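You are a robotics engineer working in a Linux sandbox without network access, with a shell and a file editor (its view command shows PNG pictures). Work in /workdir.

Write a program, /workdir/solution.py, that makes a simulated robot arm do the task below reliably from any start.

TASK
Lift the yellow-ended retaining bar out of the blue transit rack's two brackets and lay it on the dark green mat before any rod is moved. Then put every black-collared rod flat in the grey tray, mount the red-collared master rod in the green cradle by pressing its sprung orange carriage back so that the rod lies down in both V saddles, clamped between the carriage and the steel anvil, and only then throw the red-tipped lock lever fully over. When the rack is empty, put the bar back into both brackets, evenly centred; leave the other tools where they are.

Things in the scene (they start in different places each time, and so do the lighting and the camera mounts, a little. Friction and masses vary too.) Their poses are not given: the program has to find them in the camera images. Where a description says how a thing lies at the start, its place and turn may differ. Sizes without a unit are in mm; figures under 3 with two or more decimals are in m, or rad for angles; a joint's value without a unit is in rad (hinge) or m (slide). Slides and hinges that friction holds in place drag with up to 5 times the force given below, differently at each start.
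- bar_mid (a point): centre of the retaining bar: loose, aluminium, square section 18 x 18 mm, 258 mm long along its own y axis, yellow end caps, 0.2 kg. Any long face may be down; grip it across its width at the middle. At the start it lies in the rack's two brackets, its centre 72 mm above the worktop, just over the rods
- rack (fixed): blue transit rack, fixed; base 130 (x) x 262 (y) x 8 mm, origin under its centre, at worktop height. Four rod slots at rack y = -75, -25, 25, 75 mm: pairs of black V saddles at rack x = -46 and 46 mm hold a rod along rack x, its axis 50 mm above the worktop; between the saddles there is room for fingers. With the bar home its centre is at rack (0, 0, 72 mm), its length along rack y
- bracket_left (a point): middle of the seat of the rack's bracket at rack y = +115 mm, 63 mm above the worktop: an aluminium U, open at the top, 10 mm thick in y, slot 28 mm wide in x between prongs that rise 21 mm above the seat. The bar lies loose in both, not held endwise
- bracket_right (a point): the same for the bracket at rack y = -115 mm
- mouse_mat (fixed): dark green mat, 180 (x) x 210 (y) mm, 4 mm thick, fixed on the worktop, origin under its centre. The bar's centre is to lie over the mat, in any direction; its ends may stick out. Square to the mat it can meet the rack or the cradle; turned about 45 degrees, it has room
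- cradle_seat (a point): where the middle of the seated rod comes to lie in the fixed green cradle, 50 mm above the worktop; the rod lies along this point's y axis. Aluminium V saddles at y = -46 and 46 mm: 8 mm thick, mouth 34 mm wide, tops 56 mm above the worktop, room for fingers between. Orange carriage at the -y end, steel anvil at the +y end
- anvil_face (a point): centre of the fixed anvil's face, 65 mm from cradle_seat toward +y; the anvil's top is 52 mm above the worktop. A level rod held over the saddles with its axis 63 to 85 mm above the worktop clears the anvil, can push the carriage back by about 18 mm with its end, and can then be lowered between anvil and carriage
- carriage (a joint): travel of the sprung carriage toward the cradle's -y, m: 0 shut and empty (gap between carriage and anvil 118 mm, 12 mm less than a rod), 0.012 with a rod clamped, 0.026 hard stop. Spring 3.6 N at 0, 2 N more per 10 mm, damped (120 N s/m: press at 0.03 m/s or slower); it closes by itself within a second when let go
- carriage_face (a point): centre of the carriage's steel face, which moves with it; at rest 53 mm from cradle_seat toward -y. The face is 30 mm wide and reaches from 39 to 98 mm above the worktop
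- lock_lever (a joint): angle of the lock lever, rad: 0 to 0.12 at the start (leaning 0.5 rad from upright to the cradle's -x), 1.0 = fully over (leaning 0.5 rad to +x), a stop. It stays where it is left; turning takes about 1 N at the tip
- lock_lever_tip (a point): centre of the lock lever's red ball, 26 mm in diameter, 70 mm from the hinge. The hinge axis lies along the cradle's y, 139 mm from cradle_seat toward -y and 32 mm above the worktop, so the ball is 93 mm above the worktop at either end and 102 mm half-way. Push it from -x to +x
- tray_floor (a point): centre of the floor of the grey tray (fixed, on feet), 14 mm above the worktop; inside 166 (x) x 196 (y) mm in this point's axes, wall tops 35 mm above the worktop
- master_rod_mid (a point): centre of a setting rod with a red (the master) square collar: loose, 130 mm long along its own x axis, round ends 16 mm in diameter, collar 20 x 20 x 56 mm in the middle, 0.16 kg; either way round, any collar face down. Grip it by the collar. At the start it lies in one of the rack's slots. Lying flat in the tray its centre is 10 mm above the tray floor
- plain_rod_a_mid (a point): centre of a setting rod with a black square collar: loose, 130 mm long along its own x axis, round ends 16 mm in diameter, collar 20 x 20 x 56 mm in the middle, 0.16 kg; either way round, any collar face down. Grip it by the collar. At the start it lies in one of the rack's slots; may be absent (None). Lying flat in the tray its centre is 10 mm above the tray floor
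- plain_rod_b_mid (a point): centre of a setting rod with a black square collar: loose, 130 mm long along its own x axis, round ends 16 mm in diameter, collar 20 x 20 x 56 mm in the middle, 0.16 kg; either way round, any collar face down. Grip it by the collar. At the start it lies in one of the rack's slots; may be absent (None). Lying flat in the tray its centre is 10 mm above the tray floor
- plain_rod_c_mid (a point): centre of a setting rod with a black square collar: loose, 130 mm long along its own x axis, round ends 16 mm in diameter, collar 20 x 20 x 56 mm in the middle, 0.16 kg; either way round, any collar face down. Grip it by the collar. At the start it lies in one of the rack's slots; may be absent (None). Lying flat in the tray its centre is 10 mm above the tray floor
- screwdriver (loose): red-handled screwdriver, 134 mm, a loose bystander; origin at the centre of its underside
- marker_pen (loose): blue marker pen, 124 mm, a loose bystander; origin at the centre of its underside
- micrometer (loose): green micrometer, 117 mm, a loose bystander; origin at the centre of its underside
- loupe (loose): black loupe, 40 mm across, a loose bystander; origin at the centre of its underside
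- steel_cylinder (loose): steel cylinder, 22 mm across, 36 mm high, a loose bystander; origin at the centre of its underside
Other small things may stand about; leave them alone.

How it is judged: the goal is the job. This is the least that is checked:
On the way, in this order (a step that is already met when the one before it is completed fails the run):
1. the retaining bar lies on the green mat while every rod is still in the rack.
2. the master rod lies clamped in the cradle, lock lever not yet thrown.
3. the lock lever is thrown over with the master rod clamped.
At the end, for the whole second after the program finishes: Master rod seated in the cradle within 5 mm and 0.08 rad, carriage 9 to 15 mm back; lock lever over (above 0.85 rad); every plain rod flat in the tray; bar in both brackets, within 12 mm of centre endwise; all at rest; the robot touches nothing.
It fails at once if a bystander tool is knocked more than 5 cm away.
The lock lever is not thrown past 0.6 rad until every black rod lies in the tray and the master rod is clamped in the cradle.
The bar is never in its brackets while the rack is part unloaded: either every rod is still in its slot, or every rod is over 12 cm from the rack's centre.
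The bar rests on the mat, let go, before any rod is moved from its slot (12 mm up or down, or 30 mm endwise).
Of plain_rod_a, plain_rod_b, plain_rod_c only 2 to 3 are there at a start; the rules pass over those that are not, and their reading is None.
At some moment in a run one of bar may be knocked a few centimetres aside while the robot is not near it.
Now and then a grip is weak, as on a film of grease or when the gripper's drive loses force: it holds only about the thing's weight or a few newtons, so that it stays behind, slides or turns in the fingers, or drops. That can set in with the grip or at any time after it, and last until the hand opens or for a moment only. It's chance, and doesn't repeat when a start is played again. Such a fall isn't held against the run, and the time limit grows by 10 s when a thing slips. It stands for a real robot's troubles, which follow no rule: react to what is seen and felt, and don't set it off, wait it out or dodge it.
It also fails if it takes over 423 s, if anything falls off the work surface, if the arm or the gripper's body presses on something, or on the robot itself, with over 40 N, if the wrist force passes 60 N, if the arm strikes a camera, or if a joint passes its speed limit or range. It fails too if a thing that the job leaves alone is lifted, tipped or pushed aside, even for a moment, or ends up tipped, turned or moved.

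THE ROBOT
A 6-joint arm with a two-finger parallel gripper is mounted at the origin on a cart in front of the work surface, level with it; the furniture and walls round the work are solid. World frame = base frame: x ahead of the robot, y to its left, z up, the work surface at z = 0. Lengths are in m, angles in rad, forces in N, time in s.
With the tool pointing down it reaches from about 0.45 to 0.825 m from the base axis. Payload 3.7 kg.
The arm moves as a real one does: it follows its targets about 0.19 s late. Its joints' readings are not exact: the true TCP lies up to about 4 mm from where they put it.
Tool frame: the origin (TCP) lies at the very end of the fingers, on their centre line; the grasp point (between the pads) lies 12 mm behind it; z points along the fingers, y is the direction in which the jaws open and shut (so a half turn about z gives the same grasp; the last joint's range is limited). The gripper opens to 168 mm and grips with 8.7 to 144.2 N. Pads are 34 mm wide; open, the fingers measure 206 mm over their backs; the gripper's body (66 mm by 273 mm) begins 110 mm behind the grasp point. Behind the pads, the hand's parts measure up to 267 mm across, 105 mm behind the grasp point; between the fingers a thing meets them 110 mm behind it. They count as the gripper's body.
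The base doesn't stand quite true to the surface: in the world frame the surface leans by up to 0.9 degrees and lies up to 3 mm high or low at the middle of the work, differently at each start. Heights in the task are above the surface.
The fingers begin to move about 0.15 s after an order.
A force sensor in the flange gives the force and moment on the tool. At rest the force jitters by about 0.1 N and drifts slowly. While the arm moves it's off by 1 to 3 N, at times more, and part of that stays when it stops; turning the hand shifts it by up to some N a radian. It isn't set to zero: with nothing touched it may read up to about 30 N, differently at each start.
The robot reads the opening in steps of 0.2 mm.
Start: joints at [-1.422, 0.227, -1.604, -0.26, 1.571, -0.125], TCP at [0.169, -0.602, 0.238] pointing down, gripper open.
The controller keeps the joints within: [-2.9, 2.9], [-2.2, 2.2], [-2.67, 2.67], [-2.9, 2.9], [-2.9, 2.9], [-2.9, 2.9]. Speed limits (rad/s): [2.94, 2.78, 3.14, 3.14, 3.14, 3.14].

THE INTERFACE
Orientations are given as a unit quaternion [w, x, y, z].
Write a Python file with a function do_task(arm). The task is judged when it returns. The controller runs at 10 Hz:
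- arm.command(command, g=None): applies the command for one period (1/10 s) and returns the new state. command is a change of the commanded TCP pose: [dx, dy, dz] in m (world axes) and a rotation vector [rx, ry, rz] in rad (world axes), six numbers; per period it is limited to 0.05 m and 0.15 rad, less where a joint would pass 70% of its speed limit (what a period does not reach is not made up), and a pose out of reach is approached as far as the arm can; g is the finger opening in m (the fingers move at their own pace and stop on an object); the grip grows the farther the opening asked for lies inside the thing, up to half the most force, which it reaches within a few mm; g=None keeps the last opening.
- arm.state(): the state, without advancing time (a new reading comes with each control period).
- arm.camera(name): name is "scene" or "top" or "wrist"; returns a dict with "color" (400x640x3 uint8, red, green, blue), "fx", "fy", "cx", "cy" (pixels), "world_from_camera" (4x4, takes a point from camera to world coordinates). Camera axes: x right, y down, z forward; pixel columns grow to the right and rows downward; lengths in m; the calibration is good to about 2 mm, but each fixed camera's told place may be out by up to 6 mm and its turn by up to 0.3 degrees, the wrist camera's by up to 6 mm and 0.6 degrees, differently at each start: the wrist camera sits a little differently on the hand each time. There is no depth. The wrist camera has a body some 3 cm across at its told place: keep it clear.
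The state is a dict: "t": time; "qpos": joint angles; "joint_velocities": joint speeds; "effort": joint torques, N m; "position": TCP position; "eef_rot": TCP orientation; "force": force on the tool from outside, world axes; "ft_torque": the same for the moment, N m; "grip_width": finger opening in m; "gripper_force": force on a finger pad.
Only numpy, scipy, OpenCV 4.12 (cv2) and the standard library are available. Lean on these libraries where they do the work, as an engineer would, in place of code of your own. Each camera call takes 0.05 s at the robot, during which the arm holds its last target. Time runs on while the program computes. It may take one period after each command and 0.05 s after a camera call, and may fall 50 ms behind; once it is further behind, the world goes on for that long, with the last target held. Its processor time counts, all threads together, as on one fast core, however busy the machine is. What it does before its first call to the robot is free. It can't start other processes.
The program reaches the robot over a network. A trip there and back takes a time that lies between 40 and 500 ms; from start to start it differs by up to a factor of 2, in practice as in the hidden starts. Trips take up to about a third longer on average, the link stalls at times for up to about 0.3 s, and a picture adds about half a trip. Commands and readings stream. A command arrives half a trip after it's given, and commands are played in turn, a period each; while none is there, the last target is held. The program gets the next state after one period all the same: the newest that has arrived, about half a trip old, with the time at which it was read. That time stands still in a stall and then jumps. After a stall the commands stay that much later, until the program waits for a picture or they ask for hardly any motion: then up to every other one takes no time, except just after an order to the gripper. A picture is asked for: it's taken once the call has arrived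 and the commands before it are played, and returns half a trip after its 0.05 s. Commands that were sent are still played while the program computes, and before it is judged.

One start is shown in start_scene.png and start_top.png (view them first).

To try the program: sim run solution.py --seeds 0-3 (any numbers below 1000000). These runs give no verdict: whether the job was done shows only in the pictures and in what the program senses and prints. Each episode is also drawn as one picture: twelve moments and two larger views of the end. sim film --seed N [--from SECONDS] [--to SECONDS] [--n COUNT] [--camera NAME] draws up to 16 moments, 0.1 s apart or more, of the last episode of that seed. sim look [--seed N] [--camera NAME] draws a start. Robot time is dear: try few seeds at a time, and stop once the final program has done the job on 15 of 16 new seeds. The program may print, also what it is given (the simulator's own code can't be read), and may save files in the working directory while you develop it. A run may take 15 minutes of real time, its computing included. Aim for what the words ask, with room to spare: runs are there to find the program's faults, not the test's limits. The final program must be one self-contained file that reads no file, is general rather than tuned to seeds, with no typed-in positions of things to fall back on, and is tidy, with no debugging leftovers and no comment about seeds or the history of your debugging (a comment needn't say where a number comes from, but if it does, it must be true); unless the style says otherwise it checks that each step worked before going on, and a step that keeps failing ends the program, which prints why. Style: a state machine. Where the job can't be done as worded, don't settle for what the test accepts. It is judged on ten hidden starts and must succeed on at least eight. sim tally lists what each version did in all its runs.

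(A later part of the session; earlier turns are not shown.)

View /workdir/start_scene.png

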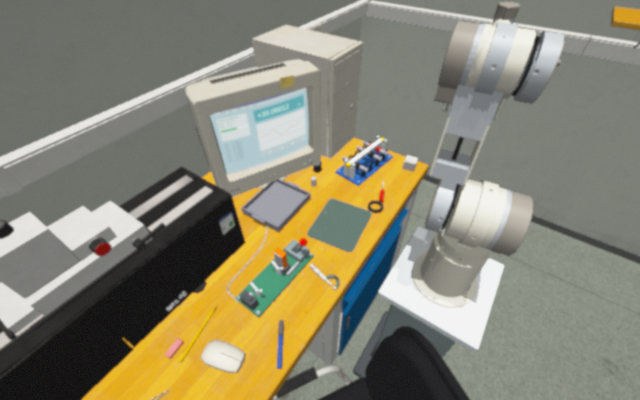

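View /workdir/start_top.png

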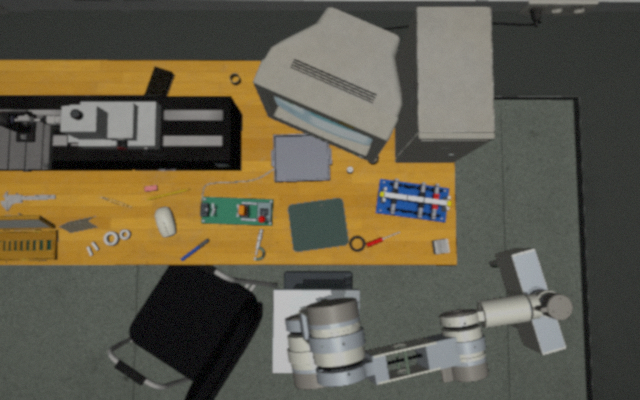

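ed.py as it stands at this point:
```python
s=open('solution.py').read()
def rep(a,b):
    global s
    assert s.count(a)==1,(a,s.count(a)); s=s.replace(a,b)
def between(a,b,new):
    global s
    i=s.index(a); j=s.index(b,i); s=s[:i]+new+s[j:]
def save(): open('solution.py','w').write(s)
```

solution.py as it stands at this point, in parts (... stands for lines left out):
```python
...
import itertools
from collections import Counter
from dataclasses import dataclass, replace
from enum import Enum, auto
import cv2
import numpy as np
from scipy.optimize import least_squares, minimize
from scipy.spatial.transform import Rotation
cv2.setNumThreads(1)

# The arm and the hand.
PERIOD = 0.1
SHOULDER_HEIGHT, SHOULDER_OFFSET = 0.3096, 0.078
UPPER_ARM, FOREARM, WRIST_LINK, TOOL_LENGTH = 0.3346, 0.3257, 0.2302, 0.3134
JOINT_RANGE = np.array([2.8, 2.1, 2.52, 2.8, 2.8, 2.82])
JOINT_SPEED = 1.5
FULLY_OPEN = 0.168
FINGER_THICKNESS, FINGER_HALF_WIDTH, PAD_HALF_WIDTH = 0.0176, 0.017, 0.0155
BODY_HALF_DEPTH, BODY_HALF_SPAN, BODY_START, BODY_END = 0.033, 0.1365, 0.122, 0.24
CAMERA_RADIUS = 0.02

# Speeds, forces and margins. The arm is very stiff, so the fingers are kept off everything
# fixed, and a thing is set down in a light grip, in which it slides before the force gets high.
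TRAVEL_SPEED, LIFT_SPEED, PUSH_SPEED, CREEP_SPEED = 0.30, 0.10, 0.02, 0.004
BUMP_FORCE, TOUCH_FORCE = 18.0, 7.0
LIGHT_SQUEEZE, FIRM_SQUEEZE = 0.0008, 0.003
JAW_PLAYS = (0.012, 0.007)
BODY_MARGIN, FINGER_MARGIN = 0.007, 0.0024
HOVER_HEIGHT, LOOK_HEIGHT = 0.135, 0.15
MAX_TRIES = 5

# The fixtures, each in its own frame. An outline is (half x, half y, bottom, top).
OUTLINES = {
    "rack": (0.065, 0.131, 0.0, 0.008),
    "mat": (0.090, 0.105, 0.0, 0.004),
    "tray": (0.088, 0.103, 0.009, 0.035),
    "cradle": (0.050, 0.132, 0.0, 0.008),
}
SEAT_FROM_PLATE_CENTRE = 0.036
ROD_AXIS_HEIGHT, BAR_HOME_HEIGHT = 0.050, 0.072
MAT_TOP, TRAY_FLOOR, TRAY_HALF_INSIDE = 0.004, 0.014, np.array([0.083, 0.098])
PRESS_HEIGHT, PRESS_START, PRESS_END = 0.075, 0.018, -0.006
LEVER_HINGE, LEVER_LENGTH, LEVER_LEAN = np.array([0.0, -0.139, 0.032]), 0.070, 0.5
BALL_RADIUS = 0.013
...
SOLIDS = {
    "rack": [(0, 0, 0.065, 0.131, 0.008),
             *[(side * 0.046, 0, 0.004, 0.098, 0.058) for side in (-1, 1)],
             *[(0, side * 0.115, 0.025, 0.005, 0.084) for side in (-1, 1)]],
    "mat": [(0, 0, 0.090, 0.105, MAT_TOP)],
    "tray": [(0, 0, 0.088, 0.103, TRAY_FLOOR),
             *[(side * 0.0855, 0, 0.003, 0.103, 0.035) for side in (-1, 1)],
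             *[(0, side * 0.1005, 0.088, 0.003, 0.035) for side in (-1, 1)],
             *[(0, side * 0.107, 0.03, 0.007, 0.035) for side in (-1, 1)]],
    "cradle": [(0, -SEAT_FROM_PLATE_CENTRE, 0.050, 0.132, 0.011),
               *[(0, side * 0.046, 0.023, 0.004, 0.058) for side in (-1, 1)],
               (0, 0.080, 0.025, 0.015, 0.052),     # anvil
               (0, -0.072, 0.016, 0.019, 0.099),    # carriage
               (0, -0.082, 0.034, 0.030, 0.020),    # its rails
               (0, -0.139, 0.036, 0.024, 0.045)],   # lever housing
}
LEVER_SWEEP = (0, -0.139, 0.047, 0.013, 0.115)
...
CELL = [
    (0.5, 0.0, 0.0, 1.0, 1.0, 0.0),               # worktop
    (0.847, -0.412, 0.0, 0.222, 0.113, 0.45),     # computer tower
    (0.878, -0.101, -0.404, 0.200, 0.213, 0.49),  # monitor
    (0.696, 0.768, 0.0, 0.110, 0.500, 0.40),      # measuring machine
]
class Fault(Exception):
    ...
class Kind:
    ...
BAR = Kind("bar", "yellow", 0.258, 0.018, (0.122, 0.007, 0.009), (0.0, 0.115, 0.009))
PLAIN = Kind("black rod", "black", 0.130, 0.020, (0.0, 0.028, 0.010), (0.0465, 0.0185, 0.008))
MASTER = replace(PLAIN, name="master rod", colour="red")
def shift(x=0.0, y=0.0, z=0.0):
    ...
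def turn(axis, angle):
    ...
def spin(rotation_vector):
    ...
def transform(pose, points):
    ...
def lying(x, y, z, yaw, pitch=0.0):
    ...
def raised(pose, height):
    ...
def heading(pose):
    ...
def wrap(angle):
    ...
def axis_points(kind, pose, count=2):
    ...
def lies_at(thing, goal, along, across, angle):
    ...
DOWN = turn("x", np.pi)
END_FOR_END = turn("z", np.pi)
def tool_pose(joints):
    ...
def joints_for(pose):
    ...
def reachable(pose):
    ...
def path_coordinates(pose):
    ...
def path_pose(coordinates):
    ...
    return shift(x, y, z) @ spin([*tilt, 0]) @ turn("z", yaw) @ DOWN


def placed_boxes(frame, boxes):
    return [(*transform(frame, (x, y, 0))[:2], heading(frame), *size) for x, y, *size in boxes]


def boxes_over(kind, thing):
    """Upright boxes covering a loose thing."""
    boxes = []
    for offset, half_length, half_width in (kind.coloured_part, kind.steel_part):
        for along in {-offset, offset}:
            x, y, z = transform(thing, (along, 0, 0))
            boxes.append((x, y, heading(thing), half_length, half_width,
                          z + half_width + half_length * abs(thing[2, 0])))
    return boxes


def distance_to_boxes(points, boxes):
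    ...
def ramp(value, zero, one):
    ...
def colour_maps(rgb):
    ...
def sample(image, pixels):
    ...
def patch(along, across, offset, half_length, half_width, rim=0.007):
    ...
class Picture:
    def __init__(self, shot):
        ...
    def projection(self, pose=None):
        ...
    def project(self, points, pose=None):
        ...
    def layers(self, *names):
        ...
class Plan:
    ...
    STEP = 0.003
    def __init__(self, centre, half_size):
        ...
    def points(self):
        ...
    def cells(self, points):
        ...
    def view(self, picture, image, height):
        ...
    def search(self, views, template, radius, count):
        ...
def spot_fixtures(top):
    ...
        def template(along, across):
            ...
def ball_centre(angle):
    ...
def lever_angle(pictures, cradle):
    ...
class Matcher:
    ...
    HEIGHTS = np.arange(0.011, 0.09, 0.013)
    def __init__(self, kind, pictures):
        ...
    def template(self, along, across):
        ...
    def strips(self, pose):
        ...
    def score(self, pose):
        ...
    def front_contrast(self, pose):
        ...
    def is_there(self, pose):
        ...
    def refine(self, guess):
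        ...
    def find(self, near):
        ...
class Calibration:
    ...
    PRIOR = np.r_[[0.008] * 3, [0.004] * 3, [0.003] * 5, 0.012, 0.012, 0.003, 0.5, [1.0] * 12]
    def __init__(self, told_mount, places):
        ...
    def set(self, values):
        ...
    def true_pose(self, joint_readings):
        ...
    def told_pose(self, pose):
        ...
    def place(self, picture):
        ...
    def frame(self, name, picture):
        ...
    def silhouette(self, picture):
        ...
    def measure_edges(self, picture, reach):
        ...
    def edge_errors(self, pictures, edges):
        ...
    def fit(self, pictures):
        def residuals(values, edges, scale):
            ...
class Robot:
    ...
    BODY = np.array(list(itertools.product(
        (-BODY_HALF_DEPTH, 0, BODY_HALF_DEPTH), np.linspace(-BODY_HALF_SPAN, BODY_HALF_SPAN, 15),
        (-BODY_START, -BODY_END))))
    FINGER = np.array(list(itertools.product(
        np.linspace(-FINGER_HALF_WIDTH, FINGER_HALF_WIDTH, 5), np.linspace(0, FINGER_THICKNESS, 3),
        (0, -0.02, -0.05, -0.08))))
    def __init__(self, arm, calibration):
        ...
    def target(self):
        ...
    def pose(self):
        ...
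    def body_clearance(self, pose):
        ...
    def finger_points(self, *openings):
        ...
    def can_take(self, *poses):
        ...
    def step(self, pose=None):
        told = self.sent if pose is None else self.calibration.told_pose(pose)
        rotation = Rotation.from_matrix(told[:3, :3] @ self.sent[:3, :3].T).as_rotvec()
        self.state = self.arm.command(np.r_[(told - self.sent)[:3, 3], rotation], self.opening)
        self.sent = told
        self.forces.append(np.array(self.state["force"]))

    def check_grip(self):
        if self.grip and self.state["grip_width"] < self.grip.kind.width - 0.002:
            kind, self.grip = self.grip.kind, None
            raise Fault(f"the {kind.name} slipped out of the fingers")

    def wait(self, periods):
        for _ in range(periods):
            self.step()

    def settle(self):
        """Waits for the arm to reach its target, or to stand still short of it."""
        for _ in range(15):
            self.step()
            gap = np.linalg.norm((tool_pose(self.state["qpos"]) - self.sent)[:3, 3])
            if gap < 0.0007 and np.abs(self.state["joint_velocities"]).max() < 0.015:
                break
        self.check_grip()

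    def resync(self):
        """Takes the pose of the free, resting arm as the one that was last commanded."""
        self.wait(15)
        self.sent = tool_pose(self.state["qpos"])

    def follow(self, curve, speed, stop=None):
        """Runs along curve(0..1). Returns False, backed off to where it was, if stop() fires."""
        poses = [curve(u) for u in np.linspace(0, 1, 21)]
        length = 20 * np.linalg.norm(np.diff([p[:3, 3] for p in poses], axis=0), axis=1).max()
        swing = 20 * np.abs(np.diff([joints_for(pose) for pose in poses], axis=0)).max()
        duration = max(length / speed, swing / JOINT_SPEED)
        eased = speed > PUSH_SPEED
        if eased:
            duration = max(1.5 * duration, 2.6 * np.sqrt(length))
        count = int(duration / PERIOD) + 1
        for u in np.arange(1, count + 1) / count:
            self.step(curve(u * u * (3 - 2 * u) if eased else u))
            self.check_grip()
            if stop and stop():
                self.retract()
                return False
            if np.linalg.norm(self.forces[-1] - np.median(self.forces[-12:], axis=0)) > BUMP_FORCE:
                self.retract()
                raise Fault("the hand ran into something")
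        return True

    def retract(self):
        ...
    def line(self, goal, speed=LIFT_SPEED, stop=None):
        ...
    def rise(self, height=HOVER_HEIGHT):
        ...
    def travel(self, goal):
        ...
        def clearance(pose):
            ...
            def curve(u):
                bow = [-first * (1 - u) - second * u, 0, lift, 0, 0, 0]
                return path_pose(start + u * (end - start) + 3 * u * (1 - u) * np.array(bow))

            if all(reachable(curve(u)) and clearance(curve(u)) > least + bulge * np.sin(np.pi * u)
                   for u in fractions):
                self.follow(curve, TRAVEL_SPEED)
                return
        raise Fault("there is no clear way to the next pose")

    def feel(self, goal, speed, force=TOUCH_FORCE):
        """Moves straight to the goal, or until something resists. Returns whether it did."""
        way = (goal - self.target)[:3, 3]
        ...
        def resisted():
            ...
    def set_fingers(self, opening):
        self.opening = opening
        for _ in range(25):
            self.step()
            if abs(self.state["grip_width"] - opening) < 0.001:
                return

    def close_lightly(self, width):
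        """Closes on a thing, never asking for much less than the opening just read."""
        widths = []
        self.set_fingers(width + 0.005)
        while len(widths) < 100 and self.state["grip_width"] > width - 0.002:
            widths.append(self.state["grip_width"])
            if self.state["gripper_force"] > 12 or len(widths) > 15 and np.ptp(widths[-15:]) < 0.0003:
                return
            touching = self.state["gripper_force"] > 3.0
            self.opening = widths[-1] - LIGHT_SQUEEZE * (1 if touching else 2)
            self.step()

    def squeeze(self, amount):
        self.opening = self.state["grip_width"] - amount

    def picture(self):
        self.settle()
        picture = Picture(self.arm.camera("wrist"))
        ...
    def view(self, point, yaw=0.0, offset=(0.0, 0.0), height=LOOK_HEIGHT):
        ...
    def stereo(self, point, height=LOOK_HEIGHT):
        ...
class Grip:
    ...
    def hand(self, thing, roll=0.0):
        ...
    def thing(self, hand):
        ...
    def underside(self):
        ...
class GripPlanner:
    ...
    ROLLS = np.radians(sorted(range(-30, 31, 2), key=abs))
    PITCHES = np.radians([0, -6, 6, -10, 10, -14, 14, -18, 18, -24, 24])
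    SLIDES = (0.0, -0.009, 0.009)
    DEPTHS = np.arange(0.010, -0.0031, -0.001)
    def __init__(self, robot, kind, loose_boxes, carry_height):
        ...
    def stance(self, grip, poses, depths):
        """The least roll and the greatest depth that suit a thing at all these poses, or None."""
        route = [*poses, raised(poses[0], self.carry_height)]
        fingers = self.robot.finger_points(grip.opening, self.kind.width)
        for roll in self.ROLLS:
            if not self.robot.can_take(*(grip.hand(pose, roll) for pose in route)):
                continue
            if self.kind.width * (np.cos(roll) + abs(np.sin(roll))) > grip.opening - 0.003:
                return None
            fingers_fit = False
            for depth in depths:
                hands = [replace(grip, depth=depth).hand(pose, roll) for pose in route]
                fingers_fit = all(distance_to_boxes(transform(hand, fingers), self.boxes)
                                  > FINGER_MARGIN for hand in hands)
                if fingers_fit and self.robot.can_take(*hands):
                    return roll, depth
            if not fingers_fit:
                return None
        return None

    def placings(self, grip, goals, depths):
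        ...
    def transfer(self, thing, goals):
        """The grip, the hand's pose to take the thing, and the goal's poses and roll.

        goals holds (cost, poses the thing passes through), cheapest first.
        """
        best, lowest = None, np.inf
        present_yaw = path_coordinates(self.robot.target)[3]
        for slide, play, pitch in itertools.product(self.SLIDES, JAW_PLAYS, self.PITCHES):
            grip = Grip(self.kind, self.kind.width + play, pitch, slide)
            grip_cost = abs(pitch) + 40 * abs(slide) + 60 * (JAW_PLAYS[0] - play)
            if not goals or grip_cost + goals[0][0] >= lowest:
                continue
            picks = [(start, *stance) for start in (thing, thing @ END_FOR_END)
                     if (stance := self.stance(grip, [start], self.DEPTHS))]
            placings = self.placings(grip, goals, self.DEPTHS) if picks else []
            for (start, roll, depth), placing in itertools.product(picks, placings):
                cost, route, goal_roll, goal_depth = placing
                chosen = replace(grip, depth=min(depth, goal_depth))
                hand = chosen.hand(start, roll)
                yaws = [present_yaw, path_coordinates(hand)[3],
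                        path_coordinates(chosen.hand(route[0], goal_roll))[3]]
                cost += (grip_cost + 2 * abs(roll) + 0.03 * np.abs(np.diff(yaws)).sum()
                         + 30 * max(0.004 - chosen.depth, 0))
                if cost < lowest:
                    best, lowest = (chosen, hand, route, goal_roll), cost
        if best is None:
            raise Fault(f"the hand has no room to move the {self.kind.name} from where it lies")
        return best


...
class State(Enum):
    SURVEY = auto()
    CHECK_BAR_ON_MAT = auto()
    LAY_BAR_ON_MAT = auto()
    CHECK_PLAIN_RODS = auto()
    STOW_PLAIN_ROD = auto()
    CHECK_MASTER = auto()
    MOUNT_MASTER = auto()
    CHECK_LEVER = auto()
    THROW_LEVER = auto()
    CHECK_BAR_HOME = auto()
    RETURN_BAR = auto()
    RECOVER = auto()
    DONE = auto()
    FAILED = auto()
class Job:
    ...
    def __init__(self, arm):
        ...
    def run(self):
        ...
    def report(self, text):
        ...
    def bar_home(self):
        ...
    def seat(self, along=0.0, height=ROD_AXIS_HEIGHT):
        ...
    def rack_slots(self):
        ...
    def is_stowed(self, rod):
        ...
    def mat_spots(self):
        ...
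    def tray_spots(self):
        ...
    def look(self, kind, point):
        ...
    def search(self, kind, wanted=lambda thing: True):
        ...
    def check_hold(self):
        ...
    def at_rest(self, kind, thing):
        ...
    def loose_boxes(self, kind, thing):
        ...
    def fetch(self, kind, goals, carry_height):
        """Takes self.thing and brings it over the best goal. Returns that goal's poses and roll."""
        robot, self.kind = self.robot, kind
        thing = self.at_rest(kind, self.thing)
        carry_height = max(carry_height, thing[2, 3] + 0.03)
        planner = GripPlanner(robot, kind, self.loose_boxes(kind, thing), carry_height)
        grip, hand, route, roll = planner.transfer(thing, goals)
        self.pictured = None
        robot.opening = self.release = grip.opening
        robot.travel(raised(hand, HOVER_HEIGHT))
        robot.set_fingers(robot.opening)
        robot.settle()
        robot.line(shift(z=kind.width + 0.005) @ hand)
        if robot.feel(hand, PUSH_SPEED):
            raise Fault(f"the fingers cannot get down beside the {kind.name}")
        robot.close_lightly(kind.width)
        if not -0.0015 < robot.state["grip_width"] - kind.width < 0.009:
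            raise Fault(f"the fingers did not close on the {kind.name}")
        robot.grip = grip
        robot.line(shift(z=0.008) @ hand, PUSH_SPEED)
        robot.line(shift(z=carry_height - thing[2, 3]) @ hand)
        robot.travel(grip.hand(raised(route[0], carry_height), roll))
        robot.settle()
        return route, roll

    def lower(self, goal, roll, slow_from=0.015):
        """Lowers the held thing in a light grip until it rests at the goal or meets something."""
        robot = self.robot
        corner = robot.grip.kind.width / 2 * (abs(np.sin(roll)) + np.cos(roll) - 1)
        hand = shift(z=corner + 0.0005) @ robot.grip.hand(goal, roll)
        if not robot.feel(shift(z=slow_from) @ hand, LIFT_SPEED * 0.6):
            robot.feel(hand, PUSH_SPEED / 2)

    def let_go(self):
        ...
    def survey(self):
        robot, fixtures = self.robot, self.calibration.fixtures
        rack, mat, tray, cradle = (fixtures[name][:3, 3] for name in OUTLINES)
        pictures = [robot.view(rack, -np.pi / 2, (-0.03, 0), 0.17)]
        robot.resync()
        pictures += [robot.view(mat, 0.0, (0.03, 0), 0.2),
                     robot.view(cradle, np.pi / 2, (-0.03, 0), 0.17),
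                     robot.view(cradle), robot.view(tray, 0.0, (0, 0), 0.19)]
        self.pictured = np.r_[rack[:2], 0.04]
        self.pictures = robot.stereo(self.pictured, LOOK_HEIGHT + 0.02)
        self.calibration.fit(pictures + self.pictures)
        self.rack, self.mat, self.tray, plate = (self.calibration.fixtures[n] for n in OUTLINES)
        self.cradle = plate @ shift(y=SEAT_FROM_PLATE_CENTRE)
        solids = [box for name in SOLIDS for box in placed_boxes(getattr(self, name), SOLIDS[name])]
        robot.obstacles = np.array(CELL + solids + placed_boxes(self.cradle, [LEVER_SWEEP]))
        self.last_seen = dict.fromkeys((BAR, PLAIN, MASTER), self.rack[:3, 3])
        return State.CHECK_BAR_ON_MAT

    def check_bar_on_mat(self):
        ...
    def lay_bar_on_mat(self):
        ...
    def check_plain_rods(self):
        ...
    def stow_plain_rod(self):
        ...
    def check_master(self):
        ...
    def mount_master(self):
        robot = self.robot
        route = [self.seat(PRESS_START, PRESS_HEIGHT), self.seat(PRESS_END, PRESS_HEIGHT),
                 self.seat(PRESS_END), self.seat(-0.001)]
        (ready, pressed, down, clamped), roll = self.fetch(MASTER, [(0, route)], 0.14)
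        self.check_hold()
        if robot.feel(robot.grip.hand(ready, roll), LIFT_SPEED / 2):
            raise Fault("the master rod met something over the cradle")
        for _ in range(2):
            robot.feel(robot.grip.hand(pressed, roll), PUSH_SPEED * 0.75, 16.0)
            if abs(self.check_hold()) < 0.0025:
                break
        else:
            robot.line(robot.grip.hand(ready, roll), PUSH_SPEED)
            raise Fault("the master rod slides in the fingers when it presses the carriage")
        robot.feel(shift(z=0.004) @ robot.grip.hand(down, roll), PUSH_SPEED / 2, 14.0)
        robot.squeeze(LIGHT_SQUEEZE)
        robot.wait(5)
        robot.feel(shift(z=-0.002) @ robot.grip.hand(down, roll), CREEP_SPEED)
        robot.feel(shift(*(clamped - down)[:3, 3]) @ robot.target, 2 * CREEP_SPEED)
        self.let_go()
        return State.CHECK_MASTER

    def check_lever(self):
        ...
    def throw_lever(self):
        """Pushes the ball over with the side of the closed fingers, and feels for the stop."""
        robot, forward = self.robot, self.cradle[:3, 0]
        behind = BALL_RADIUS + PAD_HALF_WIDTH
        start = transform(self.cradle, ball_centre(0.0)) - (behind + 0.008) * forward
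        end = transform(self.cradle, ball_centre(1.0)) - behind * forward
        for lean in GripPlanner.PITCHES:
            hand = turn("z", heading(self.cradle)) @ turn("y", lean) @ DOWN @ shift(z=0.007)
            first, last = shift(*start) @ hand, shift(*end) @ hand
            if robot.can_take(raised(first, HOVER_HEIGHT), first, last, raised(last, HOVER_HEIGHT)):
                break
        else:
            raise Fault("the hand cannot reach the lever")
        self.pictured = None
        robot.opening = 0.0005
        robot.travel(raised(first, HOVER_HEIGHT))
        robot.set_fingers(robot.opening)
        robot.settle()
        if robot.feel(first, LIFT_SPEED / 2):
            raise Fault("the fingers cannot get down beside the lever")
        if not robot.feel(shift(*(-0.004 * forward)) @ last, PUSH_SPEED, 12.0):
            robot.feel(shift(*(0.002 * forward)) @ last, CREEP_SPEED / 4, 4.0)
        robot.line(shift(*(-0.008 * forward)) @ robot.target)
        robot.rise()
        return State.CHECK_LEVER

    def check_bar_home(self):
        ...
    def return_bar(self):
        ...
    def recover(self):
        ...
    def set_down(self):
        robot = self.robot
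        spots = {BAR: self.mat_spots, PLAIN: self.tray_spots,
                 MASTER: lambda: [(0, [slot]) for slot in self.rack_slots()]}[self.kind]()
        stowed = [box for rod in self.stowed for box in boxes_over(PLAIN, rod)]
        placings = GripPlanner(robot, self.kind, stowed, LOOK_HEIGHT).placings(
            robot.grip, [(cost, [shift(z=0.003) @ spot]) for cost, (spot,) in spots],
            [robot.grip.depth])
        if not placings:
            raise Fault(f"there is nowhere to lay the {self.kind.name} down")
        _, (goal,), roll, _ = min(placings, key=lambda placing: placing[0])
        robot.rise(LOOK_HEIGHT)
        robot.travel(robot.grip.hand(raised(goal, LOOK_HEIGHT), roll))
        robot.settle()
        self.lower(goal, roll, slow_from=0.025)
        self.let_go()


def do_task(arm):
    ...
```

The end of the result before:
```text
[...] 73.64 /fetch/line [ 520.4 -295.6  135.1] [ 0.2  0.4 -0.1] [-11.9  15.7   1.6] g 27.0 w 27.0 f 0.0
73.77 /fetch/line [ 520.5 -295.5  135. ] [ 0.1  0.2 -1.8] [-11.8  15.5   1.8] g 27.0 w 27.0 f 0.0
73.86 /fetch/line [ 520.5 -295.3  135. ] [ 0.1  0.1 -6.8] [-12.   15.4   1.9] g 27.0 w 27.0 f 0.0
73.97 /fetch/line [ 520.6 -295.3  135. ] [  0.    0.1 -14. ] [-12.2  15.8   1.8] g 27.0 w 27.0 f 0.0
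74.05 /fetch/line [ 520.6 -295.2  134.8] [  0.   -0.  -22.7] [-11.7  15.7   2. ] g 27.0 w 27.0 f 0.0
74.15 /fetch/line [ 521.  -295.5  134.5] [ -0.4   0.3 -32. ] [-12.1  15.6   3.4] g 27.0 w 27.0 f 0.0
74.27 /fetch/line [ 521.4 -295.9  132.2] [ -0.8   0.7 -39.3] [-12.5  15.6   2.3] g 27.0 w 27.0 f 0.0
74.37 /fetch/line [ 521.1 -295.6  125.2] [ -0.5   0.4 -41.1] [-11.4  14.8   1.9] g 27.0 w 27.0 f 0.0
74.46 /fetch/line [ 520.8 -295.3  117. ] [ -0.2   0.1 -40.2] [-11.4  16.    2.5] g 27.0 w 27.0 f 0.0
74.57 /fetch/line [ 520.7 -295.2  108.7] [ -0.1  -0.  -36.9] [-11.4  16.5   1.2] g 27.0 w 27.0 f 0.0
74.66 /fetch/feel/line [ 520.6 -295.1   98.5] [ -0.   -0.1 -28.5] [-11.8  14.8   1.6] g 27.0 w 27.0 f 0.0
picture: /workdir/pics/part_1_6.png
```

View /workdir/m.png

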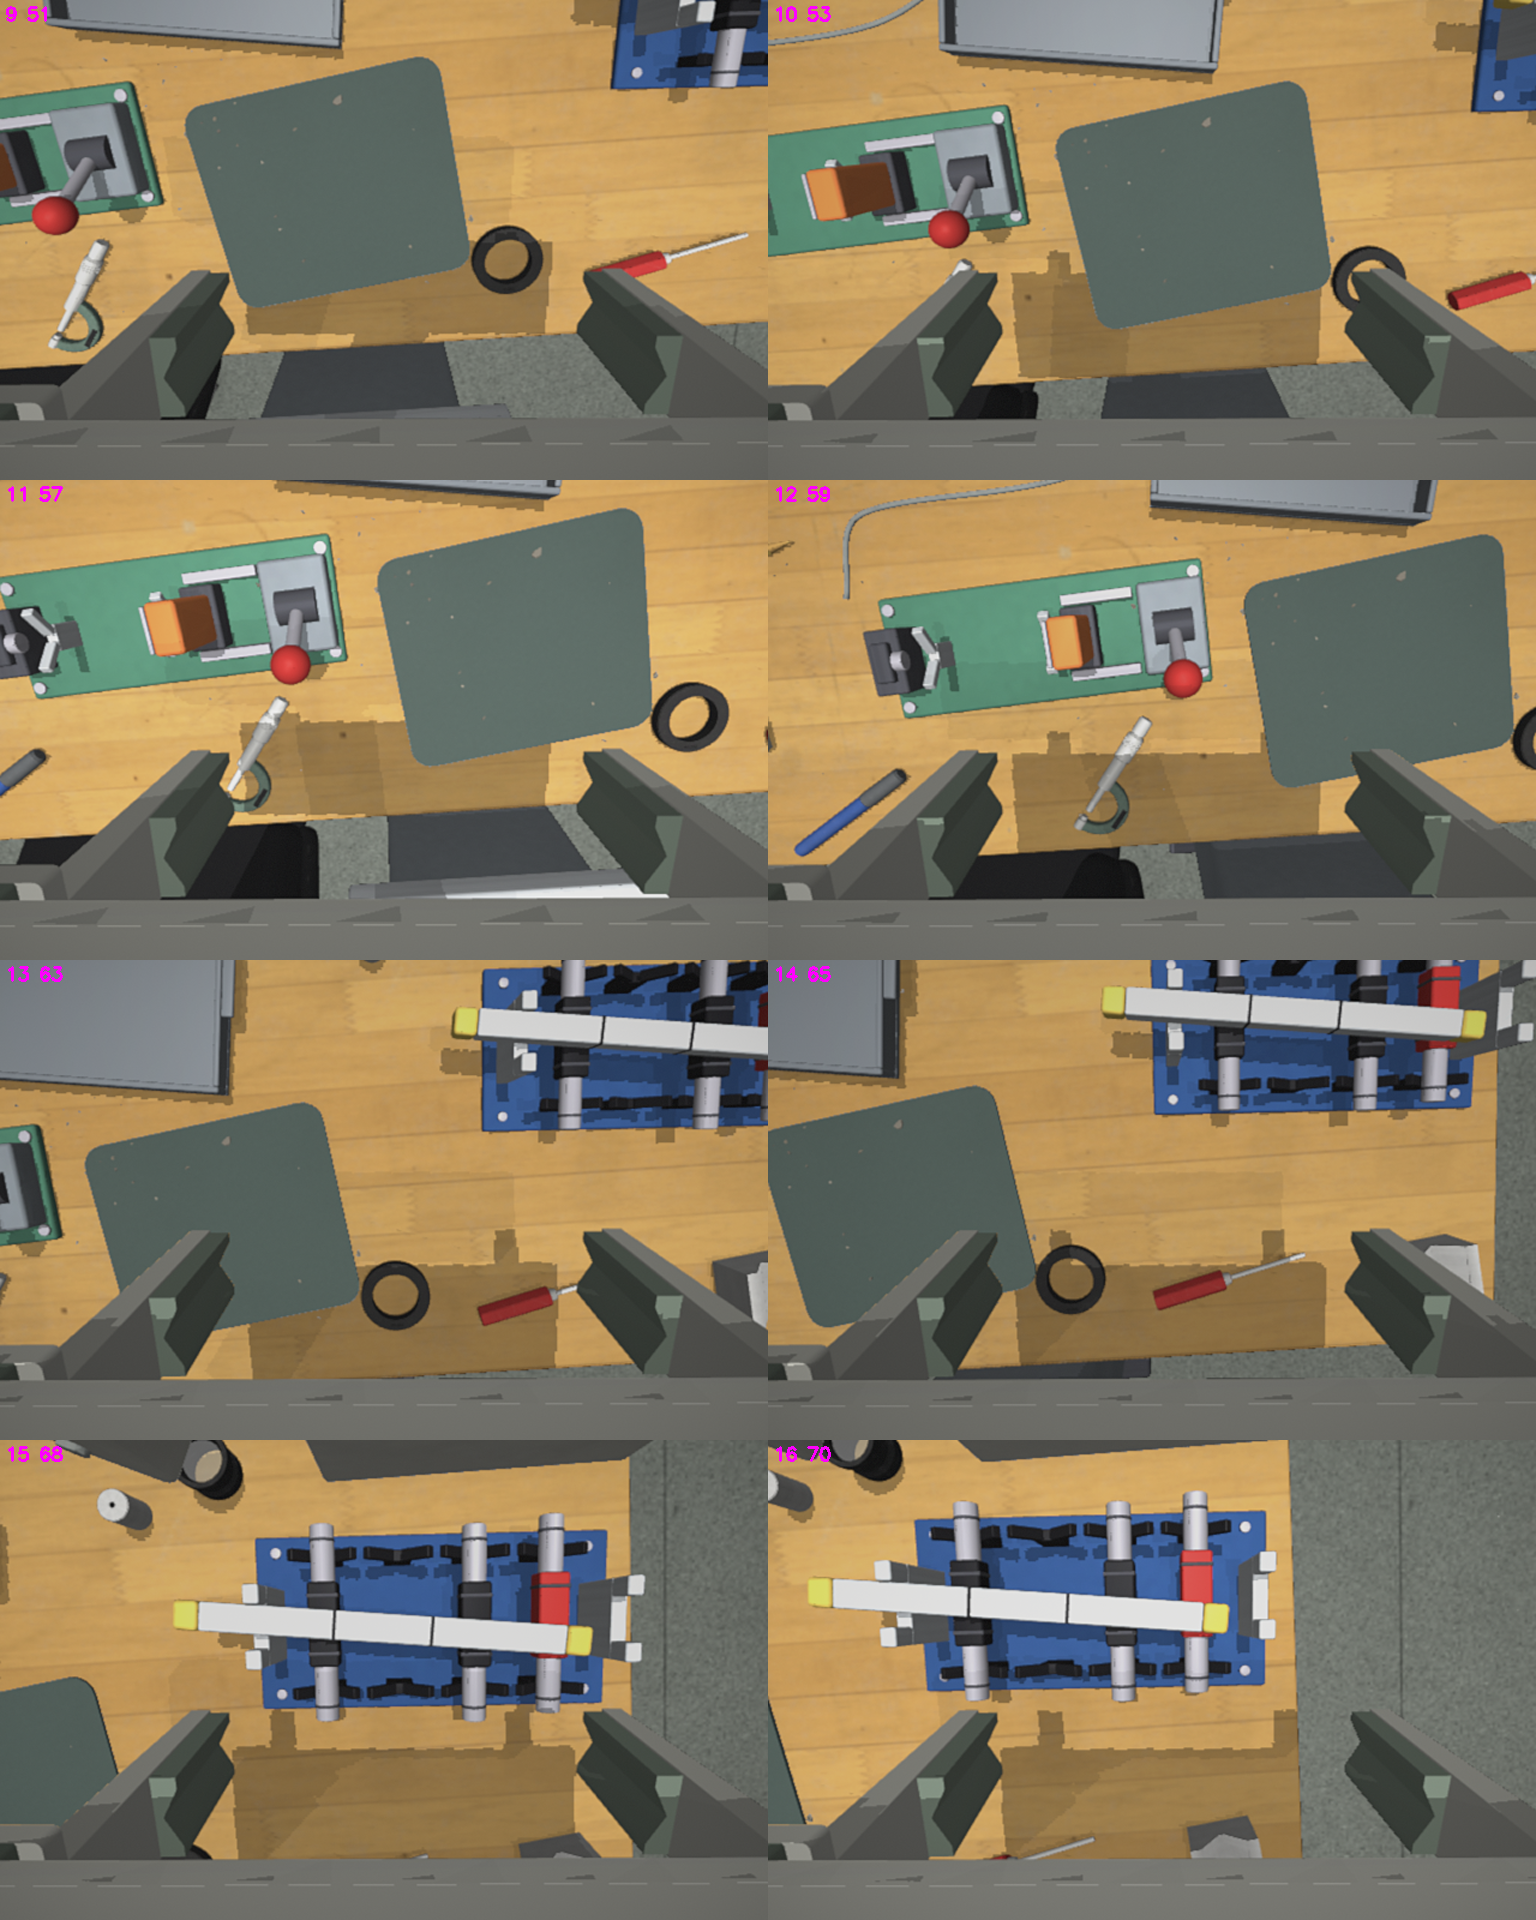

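```bash
cd /workdir; python3 - <<'E'
from ed import *
rep('JOINT_SPEED = 1.5','JOINT_SPEED, TURN_SPEED = 1.5, 1.3')
rep('LIGHT_SQUEEZE, FIRM_SQUEEZE = 0.0008, 0.003','LIGHT_SQUEEZE, FIRM_SQUEEZE = 0.0005, 0.003')
rep('''        duration = max(length / speed, swing / JOINT_SPEED)
''','''        attitudes = Rotation.from_matrix([pose[:3, :3] for pose in poses])
        angle = 20 * (attitudes[1:] * attitudes[:-1].inv()).magnitude().max()
        duration = max(length / speed, swing / JOINT_SPEED, angle / TURN_SPEED)
''')
between('    def check_grip(self):','    def wait(','''    def check_grip(self):
        """Fingers that have reached the opening asked for, and feel nothing, are empty."""
        if (self.grip and self.state["grip_width"] < self.opening + 0.00025
                and self.state["gripper_force"] < 0.5):
            kind, self.grip = self.grip.kind, None
            raise Fault(f"the {kind.name} slipped out of the fingers")

''')
between('    def settle(self):','    def follow(','''    def settle(self):
        """Waits for the arm to come to rest at its target. Returns whether it has."""
        for _ in range(22):
            self.step()
            self.check_grip()
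            gap = tool_pose(self.state["qpos"]) - self.sent
            if (np.linalg.norm(gap[:3, 3]) < 0.0007 and np.abs(gap[:3, :3]).max() < 0.004
                    and np.abs(self.state["joint_velocities"]).max() < 0.015):
                return True
        return False

    def resync(self):
        """Takes the pose of the free, resting arm as the one that was last commanded."""
        self.wait(15)
        self.sent = tool_pose(self.state["qpos"])

''')
rep('''                self.follow(curve, TRAVEL_SPEED)
                return
''','''                self.follow(curve, TRAVEL_SPEED)
                if not self.settle():
                    self.resync()
                    self.line(goal)
                    self.settle()
                return
''')
between('    def close_lightly(','    def squeeze(','''    def close_on(self, width):
        """Closes gently on a thing, giving way sideways if it holds one finger back."""
        before, jaw_axis = np.mean(self.forces[-3:], axis=0), self.target[:3, 1]
        self.set_fingers(width + 0.004)
        for _ in range(60):
            gap = self.state["grip_width"] - width
            push = (self.forces[-1] - before) @ jaw_axis
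            if abs(push) > TOUCH_FORCE:
                self.line(shift(*(jaw_axis * np.sign(push) * max(gap / 2, 0.0003))) @ self.target)
                self.wait(7)
            elif gap < 0.0007 or self.state["gripper_force"] > 15:
                break
            else:
                self.squeeze(LIGHT_SQUEEZE * (1.6 if self.state["gripper_force"] > 3 else 2.6))
                self.step()
        self.opening = width - LIGHT_SQUEEZE
        self.wait(8)

''')
rep('''        robot.close_lightly(kind.width)
        if not -0.0015 < robot.state["grip_width"] - kind.width < 0.009:
            raise Fault(f"the fingers did not close on the {kind.name}")
        robot.grip = grip
        robot.line(shift(z=0.008) @ hand, PUSH_SPEED)
''','''        robot.close_on(kind.width)
        if robot.state["grip_width"] > 1.45 * kind.width:
            raise Fault(f"the fingers did not close on the {kind.name}")
        robot.grip = grip
        robot.line(shift(z=0.005) @ robot.target, PUSH_SPEED)
        robot.opening = kind.width - FIRM_SQUEEZE
''')
rep('''        if not robot.feel(shift(z=slow''','''        robot.squeeze(LIGHT_SQUEEZE)
        if not robot.feel(shift(z=slow''')
rep('''            if self.kind.width * (np.cos(roll) + abs(np.sin(roll))) > grip.opening - 0.003:
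                return None
''','')
rep('''                     if (stance := self.stance(grip, [start], self.DEPTHS))]''','''                     if (stance := self.stance(grip, [start], self.DEPTHS))
                     and rolled_width(self.kind, stance[0]) < grip.opening - 0.005]''')
rep('''def boxes_over(''','''def rolled_width(kind, roll):
    return kind.width * (np.cos(roll) + abs(np.sin(roll)))


def boxes_over(''')
rep('corner = robot.grip.kind.width / 2 * (abs(np.sin(roll)) + np.cos(roll) - 1)','corner = (rolled_width(self.kind, roll) - self.kind.width) / 2')
rep('''        robot.set_fingers(robot.opening)
        robot.settle()
        robot.line(''','''        robot.set_fingers(robot.opening)
        robot.line(''')
rep('''        robot.set_fingers(robot.opening)
        robot.settle()
        if robot.feel(first''','''        robot.set_fingers(robot.opening)
        if robot.feel(first''')
rep('''carry_height), roll))
        robot.settle()
''','''carry_height), roll))
''')
rep('''LOOK_HEIGHT), roll))
        robot.settle()
''','''LOOK_HEIGHT), roll))
''')
rep('''        pictures = [robot.view(rack, -np.pi / 2, (-0.03, 0), 0.17)]
        robot.resync()
        pictures += [robot.view(mat, 0.0, (0.03, 0), 0.2),
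                     robot.view(cradle, np.pi / 2, (-0.03, 0), 0.17),
                     robot.view(cradle), robot.view''','''        pictures = [robot.view(rack, -np.pi / 2, (-0.03, 0), 0.17)]
        robot.resync()
        pictures += [robot.view(mat, 0.0, (0.03, 0), 0.2),
                     robot.view(cradle, np.pi / 2, (-0.03, 0), 0.17),
                     robot.view(cradle), robot.view''')
save()
E
sed -i "s/close_lightly/close_on/" hook.py; cat solution.py hook.py > dev.py; sim run dev.py --seeds 6
```

```text
seed 6: ran (244.17 s, 16.62 s of it while the program computed)
  peaks (forces smoothed over 0.04 s; joint_speed as a share of its limit): {'wrist_N': 29.01, 'joint_speed': 0.42}
  printed:
    d/r_68b4e
       2.2 s  SURVEY
          cal [  3.0403   4.1045   3.2301  -2.6169  -1.247    3.0923  -1.5953   4.395    1.5138  -1.1742   5.701   -3.8892  -9.661   -2.3925 187.1715] 
          [ 0.516  -0.3701 -0.0523  0.3922 -0.0066  0.1349  0.605   0.0646 -0.1415  0.4355  0.2719  0.0501]
      27.1 s  CHECK_BAR_ON_MAT
          see bar rack (-1.1,34.8,69.6) yaw 90.2 pitch 0.6 score 1.41
      27.1 s  LAY_BAR_ON_MAT
          plan: hand yaw 87 tilt 16 slide 0.0 goal (422.2,-6.6,13.0) yaw 120.0 pitch 0.0
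          closed w 19.0 f 60
          pitch 0 depth -1.0 goalroll 4 w 18.8 f 68
          lowered to 1.2 f 40
      50.9 s  CHECK_BAR_ON_MAT
          see bar mat (26.7,-4.8,12.1) yaw -67.3 pitch 0.2 score 1.34
      56.6 s  CHECK_PLAIN_RODS
          see black rod rack (-0.1,75.6,49.6) yaw -0.1 pitch 0.5 score 0.97
          see black rod rack (-2.3,-24.7,50.4) yaw 0.0 pitch 0.2 score 0.90
      63.2 s  STOW_PLAIN_ROD
          plan: hand yaw -3 tilt 6 slide 0.0 goal (604.6,119.1,24.0) yaw -8.1 pitch 0.0
          closed w 20.0 f 18
          pitch -6 depth 5.0 goalroll 0 w 19.8 f 72
          lowered to 0.6 f 26
      85.3 s  CHECK_PLAIN_RODS
          see black rod tray (-8.8,53.1,28.9) yaw 0.4 pitch -4.8 score 0.65
          see black rod rack (-2.2,-24.7,50.4) yaw 0.0 pitch 0.3 score 0.90
      96.0 s  STOW_PLAIN_ROD
          plan: hand yaw -3 tilt 6 slide 0.0 goal (597.3,67.7,24.0) yaw -8.1 pitch 0.0
          closed w 20.0 f 18
          pitch -6 depth 5.0 goalroll 0 w 19.8 f 72
          lowered to 0.7 f 26
     117.8 s  CHECK_PLAIN_RODS
          see black rod tray (-8.9,53.0,28.9) yaw 0.6 pitch -4.9 score 0.64
          see black rod tray (-9.2,2.1,28.4) yaw -0.0 pitch -4.8 score 0.63
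     128.4 s  CHECK_MASTER
          see master rod rack (2.6,-75.0,52.2) yaw -0.3 pitch -0.8 score 1.35
     128.4 s  MOUNT_MASTER
          plan: hand yaw -183 tilt 0 slide 0.0 goal (433.8,306.8,50.0) yaw -87.1 pitch 0.0
          closed w 20.0 f 20
          pitch 0 depth 10.0 goalroll 0 w 19.8 f 72
          slide 1.0
          slide 0.0
     166.8 s  CHECK_MASTER
          see master rod seat (-0.6,0.1,47.4) yaw -90.1 pitch -0.6 score 1.24
     171.9 s  CHECK_LEVER
          see master rod seat (-0.5,0.1,47.6) yaw -90.1 pitch -0.2 score 1.24
          see master rod seat (-31.7,-135.0,97.0) yaw 69.4 pitch 18.6 score 0.74
          lever 0.01
     171.9 s  THROW_LEVER
     180.7 s  CHECK_LEVER
          see master rod seat (-0.6,0.0,48.0) yaw -90.1 pitch -0.4 score 1.24
          lever 0.16
     185.0 s  THROW_LEVER
     201.2 s  CHECK_LEVER
          see master rod seat (-0.5,-0.1,48.0) yaw -90.1 pitch -0.3 score 1.24
          lever 0.99
     205.6 s  CHECK_BAR_HOME
          see bar mat (26.8,-5.0,11.7) yaw -67.4 pitch -0.1 score 1.34
     211.9 s  RETURN_BAR
          plan: hand yaw -60 tilt 6 slide 0.0 goal (516.0,-370.1,72.0) yaw -93.0 pitch 0.0
          closed w 17.8 f 18
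          pitch 6 depth 4.0 goalroll 16 w 17.7 f 72
          slide -0.5
          lowered to 2.9 f 31
     235.9 s  CHECK_BAR_HOME
          see bar rack (0.4,-0.9,71.0) yaw 90.0 pitch -0.5 score 1.38
     241.2 s  DONE
seed 6 drawn, picture: /workdir/pics/film_7_6.png
1 run
```

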